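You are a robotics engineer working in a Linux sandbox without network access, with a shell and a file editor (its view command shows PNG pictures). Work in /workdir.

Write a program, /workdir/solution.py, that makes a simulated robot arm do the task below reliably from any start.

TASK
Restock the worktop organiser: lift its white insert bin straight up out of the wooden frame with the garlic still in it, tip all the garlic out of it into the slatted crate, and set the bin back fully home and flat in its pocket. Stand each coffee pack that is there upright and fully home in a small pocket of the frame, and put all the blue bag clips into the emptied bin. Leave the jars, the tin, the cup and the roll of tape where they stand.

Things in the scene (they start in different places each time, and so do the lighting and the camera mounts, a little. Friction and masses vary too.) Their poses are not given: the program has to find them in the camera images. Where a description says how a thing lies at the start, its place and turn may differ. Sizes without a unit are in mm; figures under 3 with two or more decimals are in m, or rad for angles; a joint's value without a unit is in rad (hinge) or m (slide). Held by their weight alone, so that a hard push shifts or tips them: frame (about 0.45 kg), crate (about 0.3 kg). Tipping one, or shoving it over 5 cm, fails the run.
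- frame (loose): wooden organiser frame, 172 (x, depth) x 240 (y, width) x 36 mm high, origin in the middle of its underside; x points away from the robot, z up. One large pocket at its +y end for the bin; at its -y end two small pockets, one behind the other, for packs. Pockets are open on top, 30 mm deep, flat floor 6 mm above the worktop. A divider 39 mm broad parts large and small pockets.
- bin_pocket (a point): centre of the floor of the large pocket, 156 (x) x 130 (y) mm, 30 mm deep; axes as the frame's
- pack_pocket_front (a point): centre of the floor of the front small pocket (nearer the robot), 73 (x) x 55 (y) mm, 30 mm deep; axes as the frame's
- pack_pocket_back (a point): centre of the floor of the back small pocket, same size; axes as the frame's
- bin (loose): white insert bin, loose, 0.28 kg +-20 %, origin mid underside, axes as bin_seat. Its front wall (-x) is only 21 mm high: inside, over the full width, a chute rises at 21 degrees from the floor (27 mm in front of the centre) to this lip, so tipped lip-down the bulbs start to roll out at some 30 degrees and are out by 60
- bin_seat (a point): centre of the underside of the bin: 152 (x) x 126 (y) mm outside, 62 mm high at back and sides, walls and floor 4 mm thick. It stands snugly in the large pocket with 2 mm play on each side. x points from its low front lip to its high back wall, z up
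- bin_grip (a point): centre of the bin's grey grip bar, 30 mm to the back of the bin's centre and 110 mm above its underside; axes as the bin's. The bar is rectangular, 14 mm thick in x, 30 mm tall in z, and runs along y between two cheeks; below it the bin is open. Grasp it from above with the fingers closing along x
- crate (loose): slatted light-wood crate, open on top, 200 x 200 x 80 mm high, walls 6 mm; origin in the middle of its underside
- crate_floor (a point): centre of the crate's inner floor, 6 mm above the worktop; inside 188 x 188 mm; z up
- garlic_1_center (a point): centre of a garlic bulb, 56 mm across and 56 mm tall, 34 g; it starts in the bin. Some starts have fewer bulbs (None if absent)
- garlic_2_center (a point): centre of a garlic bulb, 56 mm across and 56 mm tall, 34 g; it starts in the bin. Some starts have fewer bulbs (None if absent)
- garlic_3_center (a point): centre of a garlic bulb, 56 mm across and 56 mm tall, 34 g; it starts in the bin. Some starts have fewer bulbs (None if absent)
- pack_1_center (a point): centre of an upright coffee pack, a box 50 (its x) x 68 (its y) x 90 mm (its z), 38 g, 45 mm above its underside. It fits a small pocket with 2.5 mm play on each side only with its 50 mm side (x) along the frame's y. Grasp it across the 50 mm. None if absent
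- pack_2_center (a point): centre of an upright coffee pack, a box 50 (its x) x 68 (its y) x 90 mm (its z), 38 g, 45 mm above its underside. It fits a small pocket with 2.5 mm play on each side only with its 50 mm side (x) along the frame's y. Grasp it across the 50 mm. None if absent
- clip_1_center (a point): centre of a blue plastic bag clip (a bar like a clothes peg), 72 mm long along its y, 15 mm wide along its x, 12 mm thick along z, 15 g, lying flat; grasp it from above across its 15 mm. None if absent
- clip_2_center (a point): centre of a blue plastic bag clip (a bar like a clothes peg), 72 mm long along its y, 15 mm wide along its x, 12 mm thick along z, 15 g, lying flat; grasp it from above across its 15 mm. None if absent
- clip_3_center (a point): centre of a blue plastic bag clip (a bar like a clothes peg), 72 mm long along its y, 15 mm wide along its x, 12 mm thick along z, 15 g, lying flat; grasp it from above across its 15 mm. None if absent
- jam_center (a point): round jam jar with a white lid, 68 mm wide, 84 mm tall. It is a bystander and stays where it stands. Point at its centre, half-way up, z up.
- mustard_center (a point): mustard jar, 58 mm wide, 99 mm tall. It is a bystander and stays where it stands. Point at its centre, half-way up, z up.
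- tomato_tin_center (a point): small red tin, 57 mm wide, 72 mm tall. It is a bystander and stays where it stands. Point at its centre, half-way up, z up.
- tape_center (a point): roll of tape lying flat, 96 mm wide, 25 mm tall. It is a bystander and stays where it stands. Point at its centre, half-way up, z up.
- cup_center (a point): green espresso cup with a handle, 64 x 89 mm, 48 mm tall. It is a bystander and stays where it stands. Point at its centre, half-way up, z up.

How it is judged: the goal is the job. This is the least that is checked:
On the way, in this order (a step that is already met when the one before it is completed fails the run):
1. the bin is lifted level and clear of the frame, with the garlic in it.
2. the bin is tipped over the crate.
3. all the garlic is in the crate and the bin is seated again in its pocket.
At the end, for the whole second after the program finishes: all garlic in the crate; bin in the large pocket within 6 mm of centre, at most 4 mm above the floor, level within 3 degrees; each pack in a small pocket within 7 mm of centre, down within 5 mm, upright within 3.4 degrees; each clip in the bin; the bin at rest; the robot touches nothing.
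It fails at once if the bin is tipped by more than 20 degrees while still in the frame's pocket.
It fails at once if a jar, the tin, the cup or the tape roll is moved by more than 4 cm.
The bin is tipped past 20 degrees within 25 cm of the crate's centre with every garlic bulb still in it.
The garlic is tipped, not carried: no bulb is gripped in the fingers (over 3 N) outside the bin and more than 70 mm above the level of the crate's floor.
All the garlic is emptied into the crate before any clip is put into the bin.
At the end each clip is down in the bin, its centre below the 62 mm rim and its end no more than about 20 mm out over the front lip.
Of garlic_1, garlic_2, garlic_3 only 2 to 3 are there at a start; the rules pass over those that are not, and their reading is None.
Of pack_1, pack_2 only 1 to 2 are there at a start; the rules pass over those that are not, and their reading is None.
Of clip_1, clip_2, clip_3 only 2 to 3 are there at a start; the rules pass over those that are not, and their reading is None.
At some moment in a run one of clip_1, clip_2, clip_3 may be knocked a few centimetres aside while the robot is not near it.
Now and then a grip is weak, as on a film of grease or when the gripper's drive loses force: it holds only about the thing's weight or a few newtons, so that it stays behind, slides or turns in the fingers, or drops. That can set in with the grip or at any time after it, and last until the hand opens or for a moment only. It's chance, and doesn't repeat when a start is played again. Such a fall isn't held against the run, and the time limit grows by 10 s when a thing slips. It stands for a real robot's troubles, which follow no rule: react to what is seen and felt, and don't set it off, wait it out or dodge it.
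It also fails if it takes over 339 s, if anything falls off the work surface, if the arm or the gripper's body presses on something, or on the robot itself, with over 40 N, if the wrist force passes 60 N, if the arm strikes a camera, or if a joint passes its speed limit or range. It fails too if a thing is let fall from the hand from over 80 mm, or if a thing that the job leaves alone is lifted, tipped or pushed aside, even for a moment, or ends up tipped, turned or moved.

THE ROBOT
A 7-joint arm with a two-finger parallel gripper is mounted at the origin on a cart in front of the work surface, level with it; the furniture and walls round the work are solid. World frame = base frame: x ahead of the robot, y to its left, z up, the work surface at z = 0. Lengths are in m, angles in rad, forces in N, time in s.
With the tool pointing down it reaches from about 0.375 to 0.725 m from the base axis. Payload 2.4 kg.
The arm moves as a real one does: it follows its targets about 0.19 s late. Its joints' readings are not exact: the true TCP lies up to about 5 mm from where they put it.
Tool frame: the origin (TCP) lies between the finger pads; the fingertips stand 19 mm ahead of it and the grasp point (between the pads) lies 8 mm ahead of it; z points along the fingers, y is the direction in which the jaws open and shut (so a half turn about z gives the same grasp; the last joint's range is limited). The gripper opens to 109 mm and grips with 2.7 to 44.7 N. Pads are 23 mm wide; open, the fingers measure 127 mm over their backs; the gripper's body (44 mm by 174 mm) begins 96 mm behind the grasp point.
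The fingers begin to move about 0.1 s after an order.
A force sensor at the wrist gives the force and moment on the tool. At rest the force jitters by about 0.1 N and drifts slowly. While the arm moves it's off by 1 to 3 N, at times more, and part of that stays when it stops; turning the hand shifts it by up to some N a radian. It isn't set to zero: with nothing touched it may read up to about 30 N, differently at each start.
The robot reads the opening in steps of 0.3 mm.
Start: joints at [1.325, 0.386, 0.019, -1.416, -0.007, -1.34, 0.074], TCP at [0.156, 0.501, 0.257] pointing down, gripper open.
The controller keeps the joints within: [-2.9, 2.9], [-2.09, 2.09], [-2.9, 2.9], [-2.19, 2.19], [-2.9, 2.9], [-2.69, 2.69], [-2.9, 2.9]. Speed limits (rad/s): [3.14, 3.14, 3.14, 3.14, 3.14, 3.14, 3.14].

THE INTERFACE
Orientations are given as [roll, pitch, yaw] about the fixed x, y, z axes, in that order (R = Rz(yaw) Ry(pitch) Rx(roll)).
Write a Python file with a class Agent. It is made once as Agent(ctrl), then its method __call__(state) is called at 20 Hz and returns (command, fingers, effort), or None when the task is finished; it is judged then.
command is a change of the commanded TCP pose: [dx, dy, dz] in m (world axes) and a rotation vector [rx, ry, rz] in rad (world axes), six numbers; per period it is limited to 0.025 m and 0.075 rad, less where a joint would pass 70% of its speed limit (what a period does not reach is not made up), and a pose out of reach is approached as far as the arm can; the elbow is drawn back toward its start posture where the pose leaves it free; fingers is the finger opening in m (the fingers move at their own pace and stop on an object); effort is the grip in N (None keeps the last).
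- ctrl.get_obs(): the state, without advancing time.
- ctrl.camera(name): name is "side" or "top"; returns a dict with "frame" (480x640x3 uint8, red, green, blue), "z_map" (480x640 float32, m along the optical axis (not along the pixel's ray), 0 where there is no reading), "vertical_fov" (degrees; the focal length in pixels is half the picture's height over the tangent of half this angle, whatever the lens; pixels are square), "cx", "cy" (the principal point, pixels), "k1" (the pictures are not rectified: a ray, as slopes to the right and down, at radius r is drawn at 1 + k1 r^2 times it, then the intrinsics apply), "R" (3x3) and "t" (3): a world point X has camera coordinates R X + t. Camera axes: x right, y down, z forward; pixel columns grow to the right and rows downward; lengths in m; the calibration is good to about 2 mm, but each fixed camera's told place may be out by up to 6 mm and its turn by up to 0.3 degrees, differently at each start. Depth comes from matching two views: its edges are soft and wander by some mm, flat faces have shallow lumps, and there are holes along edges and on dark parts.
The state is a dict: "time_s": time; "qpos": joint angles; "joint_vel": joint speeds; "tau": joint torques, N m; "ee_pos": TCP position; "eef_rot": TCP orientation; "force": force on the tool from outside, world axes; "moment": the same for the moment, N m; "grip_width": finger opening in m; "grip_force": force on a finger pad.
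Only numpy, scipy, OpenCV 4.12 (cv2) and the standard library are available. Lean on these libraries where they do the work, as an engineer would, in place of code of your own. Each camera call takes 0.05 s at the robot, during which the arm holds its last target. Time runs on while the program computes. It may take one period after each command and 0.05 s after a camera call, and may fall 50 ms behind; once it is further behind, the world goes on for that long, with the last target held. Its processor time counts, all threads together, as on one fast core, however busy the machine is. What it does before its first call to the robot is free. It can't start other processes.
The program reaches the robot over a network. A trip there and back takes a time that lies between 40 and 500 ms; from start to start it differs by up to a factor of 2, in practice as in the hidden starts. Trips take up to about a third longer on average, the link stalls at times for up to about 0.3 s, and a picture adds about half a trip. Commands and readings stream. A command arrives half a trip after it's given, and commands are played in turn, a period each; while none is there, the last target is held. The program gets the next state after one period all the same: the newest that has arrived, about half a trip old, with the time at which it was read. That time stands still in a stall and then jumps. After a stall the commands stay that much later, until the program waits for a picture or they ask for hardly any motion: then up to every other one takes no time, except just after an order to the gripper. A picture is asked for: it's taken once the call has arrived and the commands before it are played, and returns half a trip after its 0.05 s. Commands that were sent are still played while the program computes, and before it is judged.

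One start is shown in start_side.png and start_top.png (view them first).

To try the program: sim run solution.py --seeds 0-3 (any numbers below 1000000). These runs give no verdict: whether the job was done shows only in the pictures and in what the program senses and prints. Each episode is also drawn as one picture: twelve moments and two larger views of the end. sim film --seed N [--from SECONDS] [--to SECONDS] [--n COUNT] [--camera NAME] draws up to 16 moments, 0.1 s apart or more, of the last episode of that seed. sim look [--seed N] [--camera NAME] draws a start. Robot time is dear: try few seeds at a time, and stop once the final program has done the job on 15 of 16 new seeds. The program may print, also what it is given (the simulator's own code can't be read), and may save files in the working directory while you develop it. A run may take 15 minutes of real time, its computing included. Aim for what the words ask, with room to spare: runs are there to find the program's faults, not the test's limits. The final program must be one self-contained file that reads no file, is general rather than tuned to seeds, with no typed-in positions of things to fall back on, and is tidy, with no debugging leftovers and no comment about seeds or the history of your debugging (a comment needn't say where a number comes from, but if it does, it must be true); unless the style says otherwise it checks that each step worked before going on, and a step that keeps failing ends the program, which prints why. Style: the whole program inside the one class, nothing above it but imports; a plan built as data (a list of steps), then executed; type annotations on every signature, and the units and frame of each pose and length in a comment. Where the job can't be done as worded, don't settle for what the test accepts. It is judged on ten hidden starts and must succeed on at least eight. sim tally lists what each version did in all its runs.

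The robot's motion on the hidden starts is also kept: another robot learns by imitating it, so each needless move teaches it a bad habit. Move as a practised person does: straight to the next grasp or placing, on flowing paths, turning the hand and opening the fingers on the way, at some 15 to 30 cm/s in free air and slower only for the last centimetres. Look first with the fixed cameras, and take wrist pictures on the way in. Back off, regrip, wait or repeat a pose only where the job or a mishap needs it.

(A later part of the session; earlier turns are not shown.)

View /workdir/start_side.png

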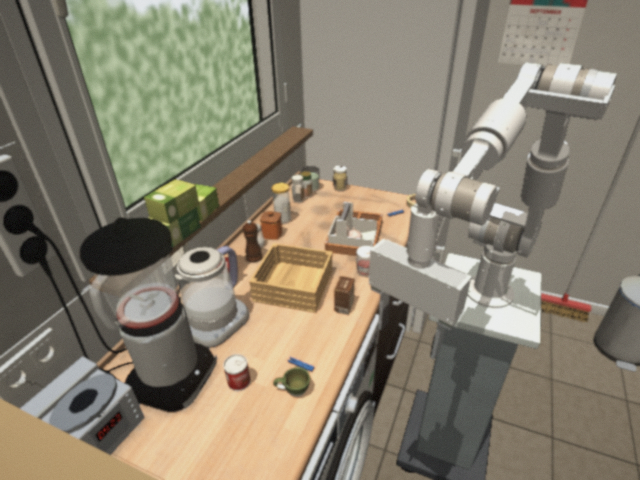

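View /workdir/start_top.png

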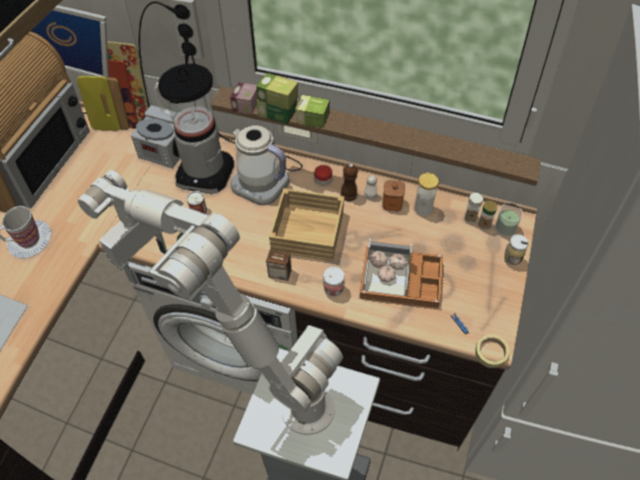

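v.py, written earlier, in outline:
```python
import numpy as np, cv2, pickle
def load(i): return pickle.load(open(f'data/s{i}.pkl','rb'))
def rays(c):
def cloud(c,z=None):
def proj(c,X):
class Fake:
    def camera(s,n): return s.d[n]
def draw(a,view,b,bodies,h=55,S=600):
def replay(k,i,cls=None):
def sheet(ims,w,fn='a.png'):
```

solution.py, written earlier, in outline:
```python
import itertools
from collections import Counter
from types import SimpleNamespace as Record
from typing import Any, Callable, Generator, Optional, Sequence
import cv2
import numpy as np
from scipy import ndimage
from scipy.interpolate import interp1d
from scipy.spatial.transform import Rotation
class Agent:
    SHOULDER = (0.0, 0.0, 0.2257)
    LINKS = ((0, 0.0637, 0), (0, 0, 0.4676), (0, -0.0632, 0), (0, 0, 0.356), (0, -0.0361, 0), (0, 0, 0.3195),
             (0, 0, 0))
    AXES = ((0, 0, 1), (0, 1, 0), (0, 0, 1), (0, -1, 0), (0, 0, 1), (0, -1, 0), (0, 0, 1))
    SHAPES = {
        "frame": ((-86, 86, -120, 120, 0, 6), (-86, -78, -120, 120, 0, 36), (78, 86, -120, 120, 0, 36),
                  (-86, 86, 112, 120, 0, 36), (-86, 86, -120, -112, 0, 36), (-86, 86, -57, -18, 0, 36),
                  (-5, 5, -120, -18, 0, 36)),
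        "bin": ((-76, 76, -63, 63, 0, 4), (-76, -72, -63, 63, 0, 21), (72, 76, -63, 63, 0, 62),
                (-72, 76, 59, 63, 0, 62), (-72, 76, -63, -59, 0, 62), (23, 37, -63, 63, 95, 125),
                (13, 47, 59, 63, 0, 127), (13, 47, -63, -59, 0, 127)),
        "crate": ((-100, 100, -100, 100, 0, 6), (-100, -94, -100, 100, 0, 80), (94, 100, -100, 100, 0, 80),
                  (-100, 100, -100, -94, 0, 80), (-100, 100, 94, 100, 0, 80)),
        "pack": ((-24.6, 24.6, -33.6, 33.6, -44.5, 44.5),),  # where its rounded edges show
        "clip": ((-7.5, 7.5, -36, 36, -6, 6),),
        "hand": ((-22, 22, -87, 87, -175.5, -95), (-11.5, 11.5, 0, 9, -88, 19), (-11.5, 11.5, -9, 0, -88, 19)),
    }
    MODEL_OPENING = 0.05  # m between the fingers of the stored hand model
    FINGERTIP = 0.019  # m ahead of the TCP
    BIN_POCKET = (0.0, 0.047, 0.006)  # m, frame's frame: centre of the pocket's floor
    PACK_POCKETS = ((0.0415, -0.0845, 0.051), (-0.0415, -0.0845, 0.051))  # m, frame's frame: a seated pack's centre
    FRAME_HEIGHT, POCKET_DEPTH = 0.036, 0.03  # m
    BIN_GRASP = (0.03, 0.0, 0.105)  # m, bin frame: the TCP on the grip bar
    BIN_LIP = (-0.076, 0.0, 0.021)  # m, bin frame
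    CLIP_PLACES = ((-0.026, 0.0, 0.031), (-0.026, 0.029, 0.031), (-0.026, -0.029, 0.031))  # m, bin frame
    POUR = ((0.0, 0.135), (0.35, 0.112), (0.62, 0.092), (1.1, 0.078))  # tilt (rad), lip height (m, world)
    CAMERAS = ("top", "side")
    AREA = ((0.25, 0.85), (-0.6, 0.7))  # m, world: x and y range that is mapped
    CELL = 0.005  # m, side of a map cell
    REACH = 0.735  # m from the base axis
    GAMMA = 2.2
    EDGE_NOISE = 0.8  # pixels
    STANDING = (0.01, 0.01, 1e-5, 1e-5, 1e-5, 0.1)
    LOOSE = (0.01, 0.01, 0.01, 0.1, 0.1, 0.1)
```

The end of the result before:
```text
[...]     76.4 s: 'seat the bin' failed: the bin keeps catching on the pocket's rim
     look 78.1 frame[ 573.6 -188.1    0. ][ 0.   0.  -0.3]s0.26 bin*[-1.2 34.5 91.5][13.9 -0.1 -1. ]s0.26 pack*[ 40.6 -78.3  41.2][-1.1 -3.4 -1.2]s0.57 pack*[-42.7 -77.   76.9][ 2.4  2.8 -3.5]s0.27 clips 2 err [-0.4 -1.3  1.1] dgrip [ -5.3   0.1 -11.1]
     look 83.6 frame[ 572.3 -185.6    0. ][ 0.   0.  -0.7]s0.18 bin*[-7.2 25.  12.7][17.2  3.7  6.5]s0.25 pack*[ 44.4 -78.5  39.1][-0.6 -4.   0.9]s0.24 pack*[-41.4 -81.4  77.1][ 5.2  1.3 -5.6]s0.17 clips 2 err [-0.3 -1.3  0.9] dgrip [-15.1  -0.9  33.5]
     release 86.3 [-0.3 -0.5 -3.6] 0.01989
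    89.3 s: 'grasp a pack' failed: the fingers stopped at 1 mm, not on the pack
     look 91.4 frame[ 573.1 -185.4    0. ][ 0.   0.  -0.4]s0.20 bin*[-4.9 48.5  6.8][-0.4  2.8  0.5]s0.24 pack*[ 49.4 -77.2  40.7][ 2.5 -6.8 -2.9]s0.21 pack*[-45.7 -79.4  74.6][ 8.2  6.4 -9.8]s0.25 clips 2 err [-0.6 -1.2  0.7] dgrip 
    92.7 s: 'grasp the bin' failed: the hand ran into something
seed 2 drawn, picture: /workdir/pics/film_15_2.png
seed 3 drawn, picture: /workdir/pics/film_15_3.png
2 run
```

```bash
cd /workdir; sim film --seed 2 --from 22.9 --to 24.1 --n 4 --camera top; sim film --seed 3 --from 27.2 --to 28.4 --n 4 --camera top;  sim film --seed 3 --from 28.0 --to 28.0 --n 1 --camera top; ls -la pics data; python3 -c "
import cv2,glob
for f in sorted(glob.glob('pics/*')):print(f,cv2.imread(f).shape)"
```

```text
picture: /workdir/pics/part_0_2.png
picture: /workdir/pics/part_1_3.png
picture: /workdir/pics/part_2_3.png
data:
total 255564
drwxr-xr-x 2 agent agent     4096 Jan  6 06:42 .
drwxr-xr-x 4 agent agent     4096 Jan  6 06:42 ..
-rw-r--r-- 1 agent agent 38919888 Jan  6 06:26 probe_5190.pkl
-rw-r--r-- 1 agent agent 38919888 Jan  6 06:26 probe_5790.pkl
-rw-r--r-- 1 agent agent 67108864 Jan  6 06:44 run_51900.pkl
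-rw-r--r-- 1 agent agent 13487900 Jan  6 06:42 run_63198.pkl
-rw-r--r-- 1 agent agent 12905105 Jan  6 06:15 s0.pkl
-rw-r--r-- 1 agent agent 12905105 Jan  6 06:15 s1.pkl
-rw-r--r-- 1 agent agent 12905105 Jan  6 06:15 s2.pkl
-rw-r--r-- 1 agent agent 12905105 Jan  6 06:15 s3.pkl
-rw-r--r-- 1 agent agent 12905105 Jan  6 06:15 s4.pkl
-rw-r--r-- 1 agent agent 12905105 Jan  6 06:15 s5.pkl
-rw-r--r-- 1 agent agent 12905105 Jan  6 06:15 s6.pkl
-rw-r--r-- 1 agent agent 12905105 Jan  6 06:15 s7.pkl

pics:
total 8756
drwxr-xr-x 2 agent agent    4096 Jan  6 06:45 .
drwxr-xr-x 4 agent agent    4096 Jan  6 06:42 ..
-rw-r--r-- 1 agent agent 1050440 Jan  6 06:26 film_10_2.png
-rw-r--r-- 1 agent agent 1062532 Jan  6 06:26 film_10_5.png
-rw-r--r-- 1 agent agent 1044849 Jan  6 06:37 film_11_2.png
-rw-r--r-- 1 agent agent 1051343 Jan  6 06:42 film_13_2.png
-rw-r--r-- 1 agent agent  989727 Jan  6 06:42 film_13_3.png
-rw-r--r-- 1 agent agent 1048120 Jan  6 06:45 film_15_2.png
-rw-r--r-- 1 agent agent  992605 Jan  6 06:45 film_15_3.png
-rw-r--r-- 1 agent agent  697400 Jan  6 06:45 part_0_2.png
-rw-r--r-- 1 agent agent  682585 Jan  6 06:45 part_1_3.png
-rw-r--r-- 1 agent agent  316022 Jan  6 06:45 part_2_3.png
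pics/film_10_2.png (1125, 1200, 3)
pics/film_10_5.png (1125, 1200, 3)
pics/film_11_2.png (1125, 1200, 3)
pics/film_13_2.png (1125, 1200, 3)
pics/film_13_3.png (1125, 1200, 3)
pics/film_15_2.png (1125, 1200, 3)
pics/film_15_3.png (1125, 1200, 3)
pics/part_0_2.png (900, 1200, 3)
pics/part_1_3.png (900, 1200, 3)
pics/part_2_3.png (450, 1200, 3)
```

```bash
cd /workdir; python3 - <<'E'
from v import *
ims=[]
for f,(x,y) in (('part_0_2',(300,225)),('part_1_3',(400,245))):
    im=cv2.imread(f'pics/{f}.png')
    for i in range(4):
        X,Y=x+600*(i%2),y+450*(i//2);ims.append(cv2.resize(im[Y-40:Y+40,X-40:X+40],(480,480),interpolation=cv2.INTER_CUBIC))
sheet(ims,4)
# salvage truncated log
import pickle
u=pickle._Unpickler(open('data/run_51900.pkl','rb'))
try:u.load()
except Exception as e:print(repr(e))
log=u.memo[0];shots=[o for o in u.memo.values() if isinstance(o,tuple) and len(o)==3 and isinstance(o[0],str) and o[0] in('top','side')]
print(len(log),len(shots));pickle.dump((log,shots[:20],[]),open('data/run_1.pkl','wb'))
trace(1,23.2,24.4);print();trace(1,26,26.9,2);print();trace(1,28.7,29.5,2);print();trace(1,42.4,43.3,2)
E
```

View /workdir/a.png

```text
EOFError()
1113 30
23.23 [575.1  63.1 121.1] [574.9  62.1 106.3] [ 0.4 -0.3  0. ] [-0.04 -0.   -0.  ] 50.7 7.8 0.0 8
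23.26 [575.2  62.9 120.2] [574.9  62.1 103.8] [-0.1 -0.1 -0.5] [-0.03 -0.01 -0.  ] 50.7 7.8 0.0 8
23.30 [575.3  62.8 118.8] [574.9  62.1 101.3] [-0.3  0.1 -0.1] [-0.04 -0.   -0.  ] 50.7 7.8 0.0 8
23.38 [575.7  62.6 116. ] [574.9  62.1  98.8] [-0.1  0.5  0.1] [-0.03 -0.    0.  ] 50.7 7.8 0.0 8
23.43 [576.3  62.5 114. ] [574.9  62.1  96.3] [-0.1 -0.5  0. ] [-0.02  0.01 -0.  ] 50.7 7.8 0.0 8
23.47 [576.9  62.5 112.4] [574.9  62.1  93.8] [-0.  -0.5  0.1] [-0.04 -0.   -0.02] 50.7 7.8 0.0 8
23.51 [577.3  62.6 110.5] [574.9  62.1  91.3] [ 0.1 -0.4  0.5] [-0.03 -0.03  0.  ] 50.7 7.8 0.0 8
23.57 [576.7  62.3 108.2] [574.9  62.1  88.8] [ 0.2  1.  12.5] [ 0.17  0.09 -0.05] 50.7 7.8 0.0 8
23.62 [576.9  62.3 107.8] [574.9  62.1  88.8] [-1.9  0.3 16.6] [-0.01  0.52 -0.08] 50.5 7.9 0.0 8
23.68 [577.8  62.2 105.8] [574.9  62.1  88.8] [-0.9  0.5 15.9] [ 0.03  0.27 -0.12] 50.0 8.0 0.0 8
23.73 [578.3  62.1 103.7] [574.9  62.1  88.9] [-0.9 -0.3 15.5] [ 0.01  0.21 -0.11] 49.7 8.0 0.0 8
23.77 [578.3  62.1 101.3] [574.9  62.1  89.4] [-0.4  0.5 15.6] [ 0.01  0.19 -0.11] 49.7 8.0 0.0 8
23.80 [578.3  62.1 100. ] [574.8  62.1  90.8] [-0.7 -0.3 16. ] [ 0.02  0.2  -0.11] 49.7 8.0 0.0 8
23.87 [578.3  62.1  97.1] [574.7  62.2  93.2] [-0.1 -0.1 15. ] [ 0.01  0.16 -0.11] 49.7 8.0 0.0 8
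23.93 [578.3  62.1  95.7] [574.6  62.3  96.8] [-1.1 -0.1 14.7] [ 0.02  0.16 -0.11] 49.7 8.0 0.0 8
23.97 [578.3  62.   95. ] [574.3  62.4 101.3] [-1.2  0.  14.5] [ 0.01  0.17 -0.11] 49.7 8.0 0.0 8
24.02 [578.3  62.1  94.6] [574.1  62.5 106.2] [-0.5  0.2 14.8] [ 0.01  0.14 -0.11] 49.7 8.0 0.0 8
24.07 [578.3  62.1  94.6] [573.9  62.6 110.7] [-0.1  0.3 13.8] [ 0.01  0.   -0.12] 49.7 8.0 0.0 8
24.12 [578.3  62.1  94.6] [573.7  62.7 114.2] [ 0.3  0.2 13.7] [-0.03  0.   -0.11] 49.7 8.0 0.0 8
24.14 [578.3  62.1  94.6] [573.6  62.8 116.5] [ 0.5  0.1 12.2] [-0.06  0.   -0.08] 49.7 8.0 0.0 8
24.21 [577.4  62.1  94.8] [573.6  62.8 117.7] [ 2.  -0.2  2.6] [-0.03 -0.27  0.  ] 49.7 8.0 0.0 8
24.24 [575.4  61.9  95.1] [573.6  62.8 118.2] [-0.2 -0.1 -0.7] [-0.    0.02  0.01] 49.7 8.0 0.0 8
24.30 [572.4  61.3  97.7] [573.6  62.8 118.2] [-1.6 -0.7 -1.2] [-0.06  0.14 -0.01] 49.7 8.0 0.0 8
24.38 [573.4  61.2 103.8] [573.6  62.8 118.2] [-0.1 -0.7 -0.6] [-0.03  0.01  0.  ] 49.7 8.0 0.0 8

26.00 [574.2  62.8 103.8] [574.2  61.9  87.5] [ 0.5 -0.3 -0.1] [-0.   -0.02  0.  ] 49.7 8.0 0.0 8
26.09 [573.9  63.6  99.3] [574.2  61.9  82.5] [-0.1 -0.8  0.3] [-0.   -0.01 -0.01] 49.7 8.0 0.0 8
26.20 [573.7  63.5  95.5] [574.2  61.9  77.5] [-1.5 -0.3  4.2] [-0.08  0.11 -0.03] 49.7 8.0 0.0 8
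26.30 [574.6  63.1  93.4] [574.2  61.9  75. ] [-5.2 -0.3 16.4] [-0.31  0.89 -0.06] 49.7 8.0 0.0 8
26.37 [575.5  63.1  91.2] [574.2  61.9  75.1] [-3.9  0.6 15.7] [-0.12  0.75 -0.07] 49.7 8.0 0.0 8
26.37 [575.5  63.1  91.2] [574.1  61.9  77. ] [-3.9  0.6 15.7] [-0.12  0.75 -0.07] 49.7 8.0 0.0 8
26.59 [575.5  63.2  81.9] [573.8  62.   82.9] [-4.2  0.7 15.8] [-0.02  0.79 -0.09] 49.7 8.0 0.0 8
26.68 [575.5  63.2  80.5] [573.3  62.2  92. ] [-4.4  0.7 16.2] [-0.02  0.81 -0.09] 49.7 8.0 0.0 8
26.80 [575.5  63.2  80.1] [572.9  62.3  99.2] [-4.4  0.8 16. ] [-0.02  0.79 -0.08] 49.7 8.0 0.0 8
26.90 [575.4  63.2  80.1] [572.7  62.3 102.1] [-3.   0.5 14.4] [-0.02  0.46 -0.07] 49.7 8.0 0.0 8

28.72 [573.4  60.6  98. ] [572.9  62.7  77.4] [ 1.5 -1.1 -0.3] [-0.03 -0.02 -0.01] 49.7 8.0 0.0 8
28.83 [573.1  61.9  92.2] [572.9  62.7  72.4] [0.5 0.2 0.2] [ 0.02 -0.04 -0.  ] 49.7 8.0 0.0 8
28.93 [572.7  63.   87.4] [572.9  62.7  67.4] [-0.4  0.4 -0.7] [ 0.04 -0.02 -0.  ] 49.7 8.0 0.0 8
29.02 [572.9  64.7  82.9] [572.9  62.7  63.1] [-0.  -0.2 -1. ] [ 0.04 -0.03 -0.  ] 49.7 8.0 0.0 8
29.13 [573.2  64.9  79.8] [572.9  62.7  60.5] [-2.8  1.6 16.7] [ 0.02  0.61 -0.1 ] 49.7 8.0 0.0 8
29.23 [573.8  64.6  76.5] [572.9  62.7  60.5] [-4.1  0.9 17.3] [-0.06  0.83 -0.13] 49.7 8.0 0.0 8
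29.33 [573.9  64.5  72.1] [572.9  62.7  61.9] [-3.7  1.8 15.9] [-0.08  0.8  -0.12] 49.7 8.0 0.0 8
29.43 [573.8  64.4  68.6] [572.9  62.8  70.7] [-3.7  1.2 15.9] [-0.08  0.79 -0.13] 49.7 8.0 0.0 8

42.41 [497.8  70.8 117.1] [499.7  69.  100.5] [ 0.3 -0.6  0. ] [-0.05  0.    0.  ] 50.2 7.9 0.0 8
42.52 [499.7  68.8 112.9] [499.7  69.   95.5] [ 0.1 -0.2 -0.1] [-0.05  0.   -0.01] 50.2 7.9 0.0 8
42.62 [501.8  67.6 109.4] [499.7  69.   90.5] [ 0.2 -1.8 -1. ] [-0.12 -0.02 -0.02] 50.2 7.9 0.0 8
42.70 [501.9  67.9 107.4] [499.7  69.   88. ] [-3.  -1.  15.6] [0.   0.44 0.12] 50.0 8.0 0.0 8
42.82 [502.7  68.5 102.7] [499.7  69.   88.1] [-1.4 -0.4 14.9] [-0.02  0.34  0.09] 49.7 8.0 0.0 8
42.92 [502.7  68.6  97.7] [499.6  68.9  90. ] [-1.2 -0.2 14.8] [-0.01  0.34  0.08] 49.7 8.0 0.0 8
43.02 [502.7  68.7  94.1] [499.3  68.9  96. ] [-1.1 -0.5 14.4] [-0.01  0.3   0.1 ] 49.7 8.0 0.0 8
43.12 [502.8  68.7  92.8] [498.8  68.9 105.5] [-1.5  0.1 15.1] [0.   0.29 0.09] 49.7 8.0 0.0 8
43.22 [502.7  68.7  92.8] [498.4  68.8 113.7] [ 0.   0.2 12.5] [0.02 0.02 0.08] 49.7 8.0 0.0 8
```

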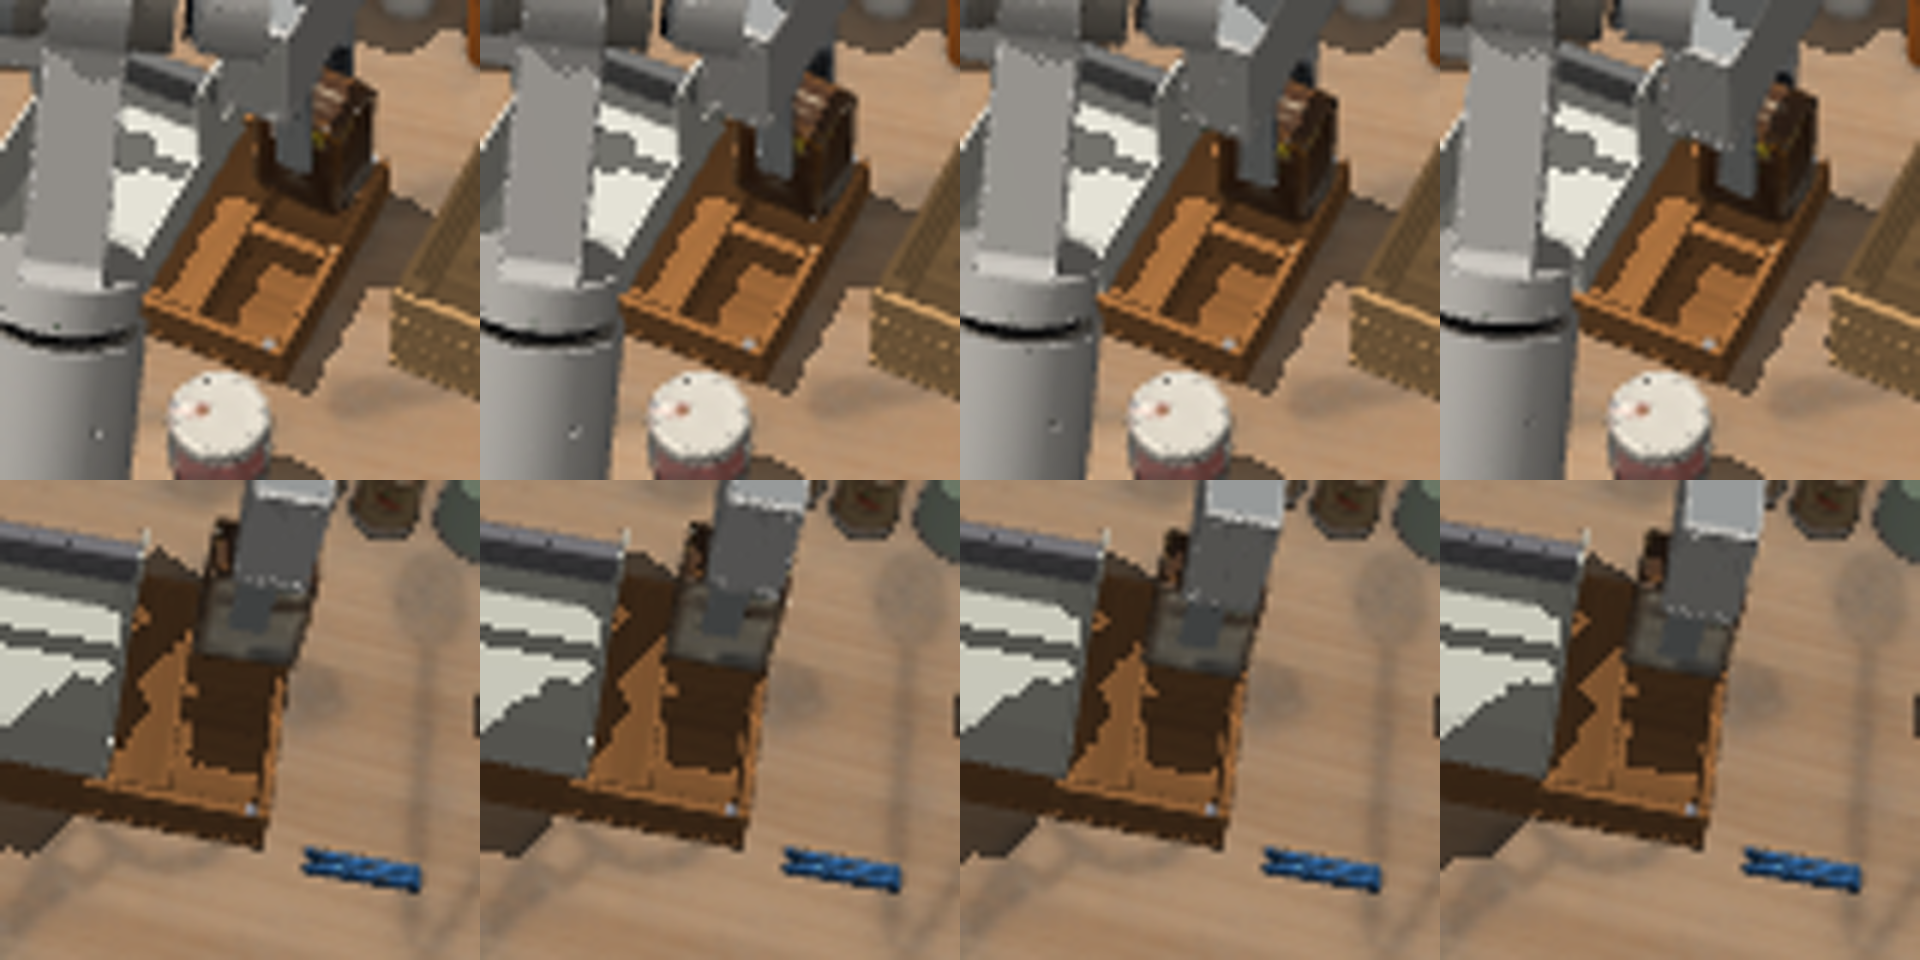

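```bash
cd /workdir; python3 - <<'E'
from v import *
log,shots,_=pickle.load(open('data/run_1.pkl','rb'))
for t0,t1 in((21.3,23.6),(11.9,14.2)):
  L=[l for l in log if t0<l[0]['time_s']<t1];q0=L[-1][0]['qpos']
  rows=[(st['time_s'],st['ee_pos']*1000,s[:3,3]*1000,(st['qpos']-q0)*1000) for st,s,_,_ in L[::2]]+[(s[2]['time_s'],s[2]['ee_pos']*1000,'shot',(s[2]['qpos']-q0)*1000) for s in shots if t0<s[2]['time_s']<t1]
  np.set_printoptions(precision=1)
  for r in sorted(rows,key=lambda r:r[0]):print(*r)
  print()
import solution
f=Fake();a=solution.Agent(f);ims=[]
for k in range(3):
    f.d={x[0]:x[1] for x in shots[2*k:2*k+2]};a.state=shots[2*k+1][2]
    if k==0:a._survey()
    a.views=[a._view(n) for n in a.CAMERAS]
    for p in a.packs:
        out=[]
        for dy in(-.1,-.05,0,.05,.1):
            b=a._body('pack',p.pose@a._pose(turn=(0,0,dy)))
            for i in range(4):a._fit(a.views,[b],[a.crate])
            out.append((np.degrees(a._yaw(b.pose)),b.support*100))
        print(np.array(out).T)
        if k==2: ims+=[draw(a,v,p,B,22,480) for B in([],[p]) for v in a.views]
sheet(ims,4)
E
```

View /workdir/a.png

```text
21.3083 [540.7  -2.2 182.3] [574.   63.1 135.2] [-147.3 -156.9   48.3  -40.4    5.9 -111.1  173.6]
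21.4 [552.6  20.3 181.5] [574.   63.1 126.1] [-121.2 -135.6   72.5   -8.7   -9.5 -122.5  126.5]
21.5 [563.2  43.8 176.4] [574.   63.1 123.5] [ -92.8 -110.9   92.6   16.4  -22.7 -123.2   82.5]
21.6083 [570.2  57.3 163.6] [574.   63.1 123.3] [ -72.6  -84.    99.3   22.6  -34.8 -105.3   52.2]
21.6833 [574.1  62.3 152.7] [574.   63.1 123.3] [-63.3 -66.7  97.6  18.7 -39.4 -82.5  41.5]
21.7833 [575.1  64.4 138.9] [574.   63.1 123.3] [-54.3 -49.1  89.4   6.9 -40.8 -55.4  34.5]
21.9 [575.3  63.6 129.5] [574.   63.1 123.3] [-47.2 -37.6  77.8  -1.9 -40.3 -36.   29.8]
22.0 [575.3  63.3 126.3] [574.   63.1 123.3] [-42.2 -33.2  69.   -4.1 -36.4 -28.9  26.3]
22.3833 [573.6  63.1 123.3] shot [-24.  -28.2  40.7  -3.7 -20.1 -24.9  13.2]
22.625 [574.5  63.3 123.7] shot [-20.1 -27.5  34.9  -0.9 -16.7 -24.3  10.4]
22.75 [574.7  63.4 123.9] [574.5  63.3 123.5] [-19.9 -27.5  34.5  -0.4 -16.4 -24.2  10.2]
22.8667 [574.8  63.3 123.9] [574.6  63.  121.9] [-19.8 -27.4  34.3  -0.2 -16.4 -24.2  10.1]
22.975 [574.9  63.3 123.9] [574.7  62.6 118.5] [-18.8 -27.2  32.5   0.2 -15.3 -24.1   9.3]
23.075 [575.   63.3 123.6] [574.9  62.2 113.8] [-16.4 -26.2  28.8   1.2 -13.1 -23.9   7.3]
23.1583 [575.1  63.2 122.6] [574.9  62.1 108.8] [-13.8 -23.9  24.5   2.3 -10.7 -23.3   5.2]
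23.2583 [575.2  62.9 120.2] [574.9  62.1 103.8] [-10.9 -19.3  19.    3.2  -7.8 -21.3   2.5]
23.375 [575.7  62.6 116. ] [574.9  62.1  98.8] [ -7.3 -11.9  12.2   3.3  -4.6 -15.6  -0.6]
23.4667 [576.9  62.5 112.4] [574.9  62.1  93.8] [-4.1 -5.8  6.6  3.  -2.4 -7.7 -2.6]
23.575 [576.7  62.3 108.2] [574.9  62.1  88.8] [0. 0. 0. 0. 0. 0. 0.]

11.9167 [582.7 110.4 218.3] [585.8 194.8 184.7] [-161.4 -107.2   52.1   47.4  -12.2 -169.5  116.6]
12.025 [584.  140.4 217.1] [585.9 195.6 168.2] [-123.2  -92.4   72.6   68.6  -25.7 -178.    84.8]
12.1167 [583.9 164.6 212.4] [586.  195.6 160.1] [ -92.3  -77.7   85.8   80.1  -33.1 -176.5   59.3]
12.2167 [585.9 181.6 201.3] [586.  195.6 157.9] [ -69.2  -59.1   90.7   79.9  -39.7 -156.    41.6]
12.3167 [586.4 190.7 185.9] [586.  195.6 157.8] [ -55.   -42.1   88.    64.9  -41.5 -124.3   36.9]
12.4083 [586.5 193.1 173.4] [586.  195.6 157.8] [-47.  -30.5  80.6  48.9 -41.8 -97.6  32.2]
12.5167 [586.5 193.6 164.2] [586.  195.6 157.8] [-40.8 -22.   70.7  37.4 -39.1 -77.3  27.1]
12.6167 [586.5 194.4 160.7] [586.  195.6 157.8] [-35.9 -18.3  63.1  33.7 -34.8 -68.6  24.2]
12.925 [585.6 195.1 158. ] shot [-23.2 -14.7  43.2  33.  -22.5 -63.2  15.3]
13.1417 [585.1 195.3 157.5] shot [-19.9 -13.9  38.2  33.  -19.2 -62.8  13. ]
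13.2833 [585.5 195.4 157.7] [585.1 195.3 157.2] [-19.7 -13.8  37.6  34.  -18.8 -62.7  12.8]
13.3917 [585.8 195.4 157.9] [585.  195.2 155.6] [-19.7 -13.7  37.5  34.6 -18.9 -62.5  13.1]
13.4917 [586.  195.4 158. ] [585.  195.1 152.2] [-19.2 -13.7  36.4  35.1 -18.1 -62.4  12.3]
13.6083 [586.2 195.4 157.7] [584.9 195.  147.4] [-16.9 -13.2  31.8  35.1 -15.4 -60.3  10.3]
13.7 [587.4 195.9 157.4] [584.9 195.  142.4] [-14.1 -12.8  27.1  34.8 -12.8 -54.6   8.6]
13.7917 [587.2 195.9 155.3] [584.9 195.  137.4] [-11.6 -12.3  22.1  29.6 -10.  -46.5   6.8]
13.9 [586.6 195.6 150.8] [584.9 195.  132.4] [ -8.3 -10.2  15.4  19.9  -6.7 -32.7   4.7]
14.0 [586.2 195.5 146. ] [584.9 195.  127.4] [ -5.   -6.9   9.2  11.3  -3.9 -19.5   2.8]
14.1 [586.1 195.4 141. ] [584.9 195.  122.5] [-1.9 -2.7  3.3  4.  -1.4 -7.   1. ]

[[81.5 81.5 81.5 81.5 81.4]
 [60.2 58.9 59.4 58.9 59.9]]
[[-1.5 -1.5 -1.5 -1.5 -1.5]
 [70.4 70.4 70.4 70.4 71.2]]
[[81.5 81.5 81.5 81.5 81.5]
 [58.6 58.9 59.  59.2 58.5]]
[[ 0.9  0.8  0.8  0.8  0.8]
 [66.8 66.6 66.9 67.2 66.7]]
[[81.4 81.4 81.4 81.4 81.4]
 [59.  59.3 59.5 59.3 58.5]]
[[-1.6 -1.6 -1.6 -1.6 -1.6]
 [71.3 71.5 71.5 71.5 71.5]]
```

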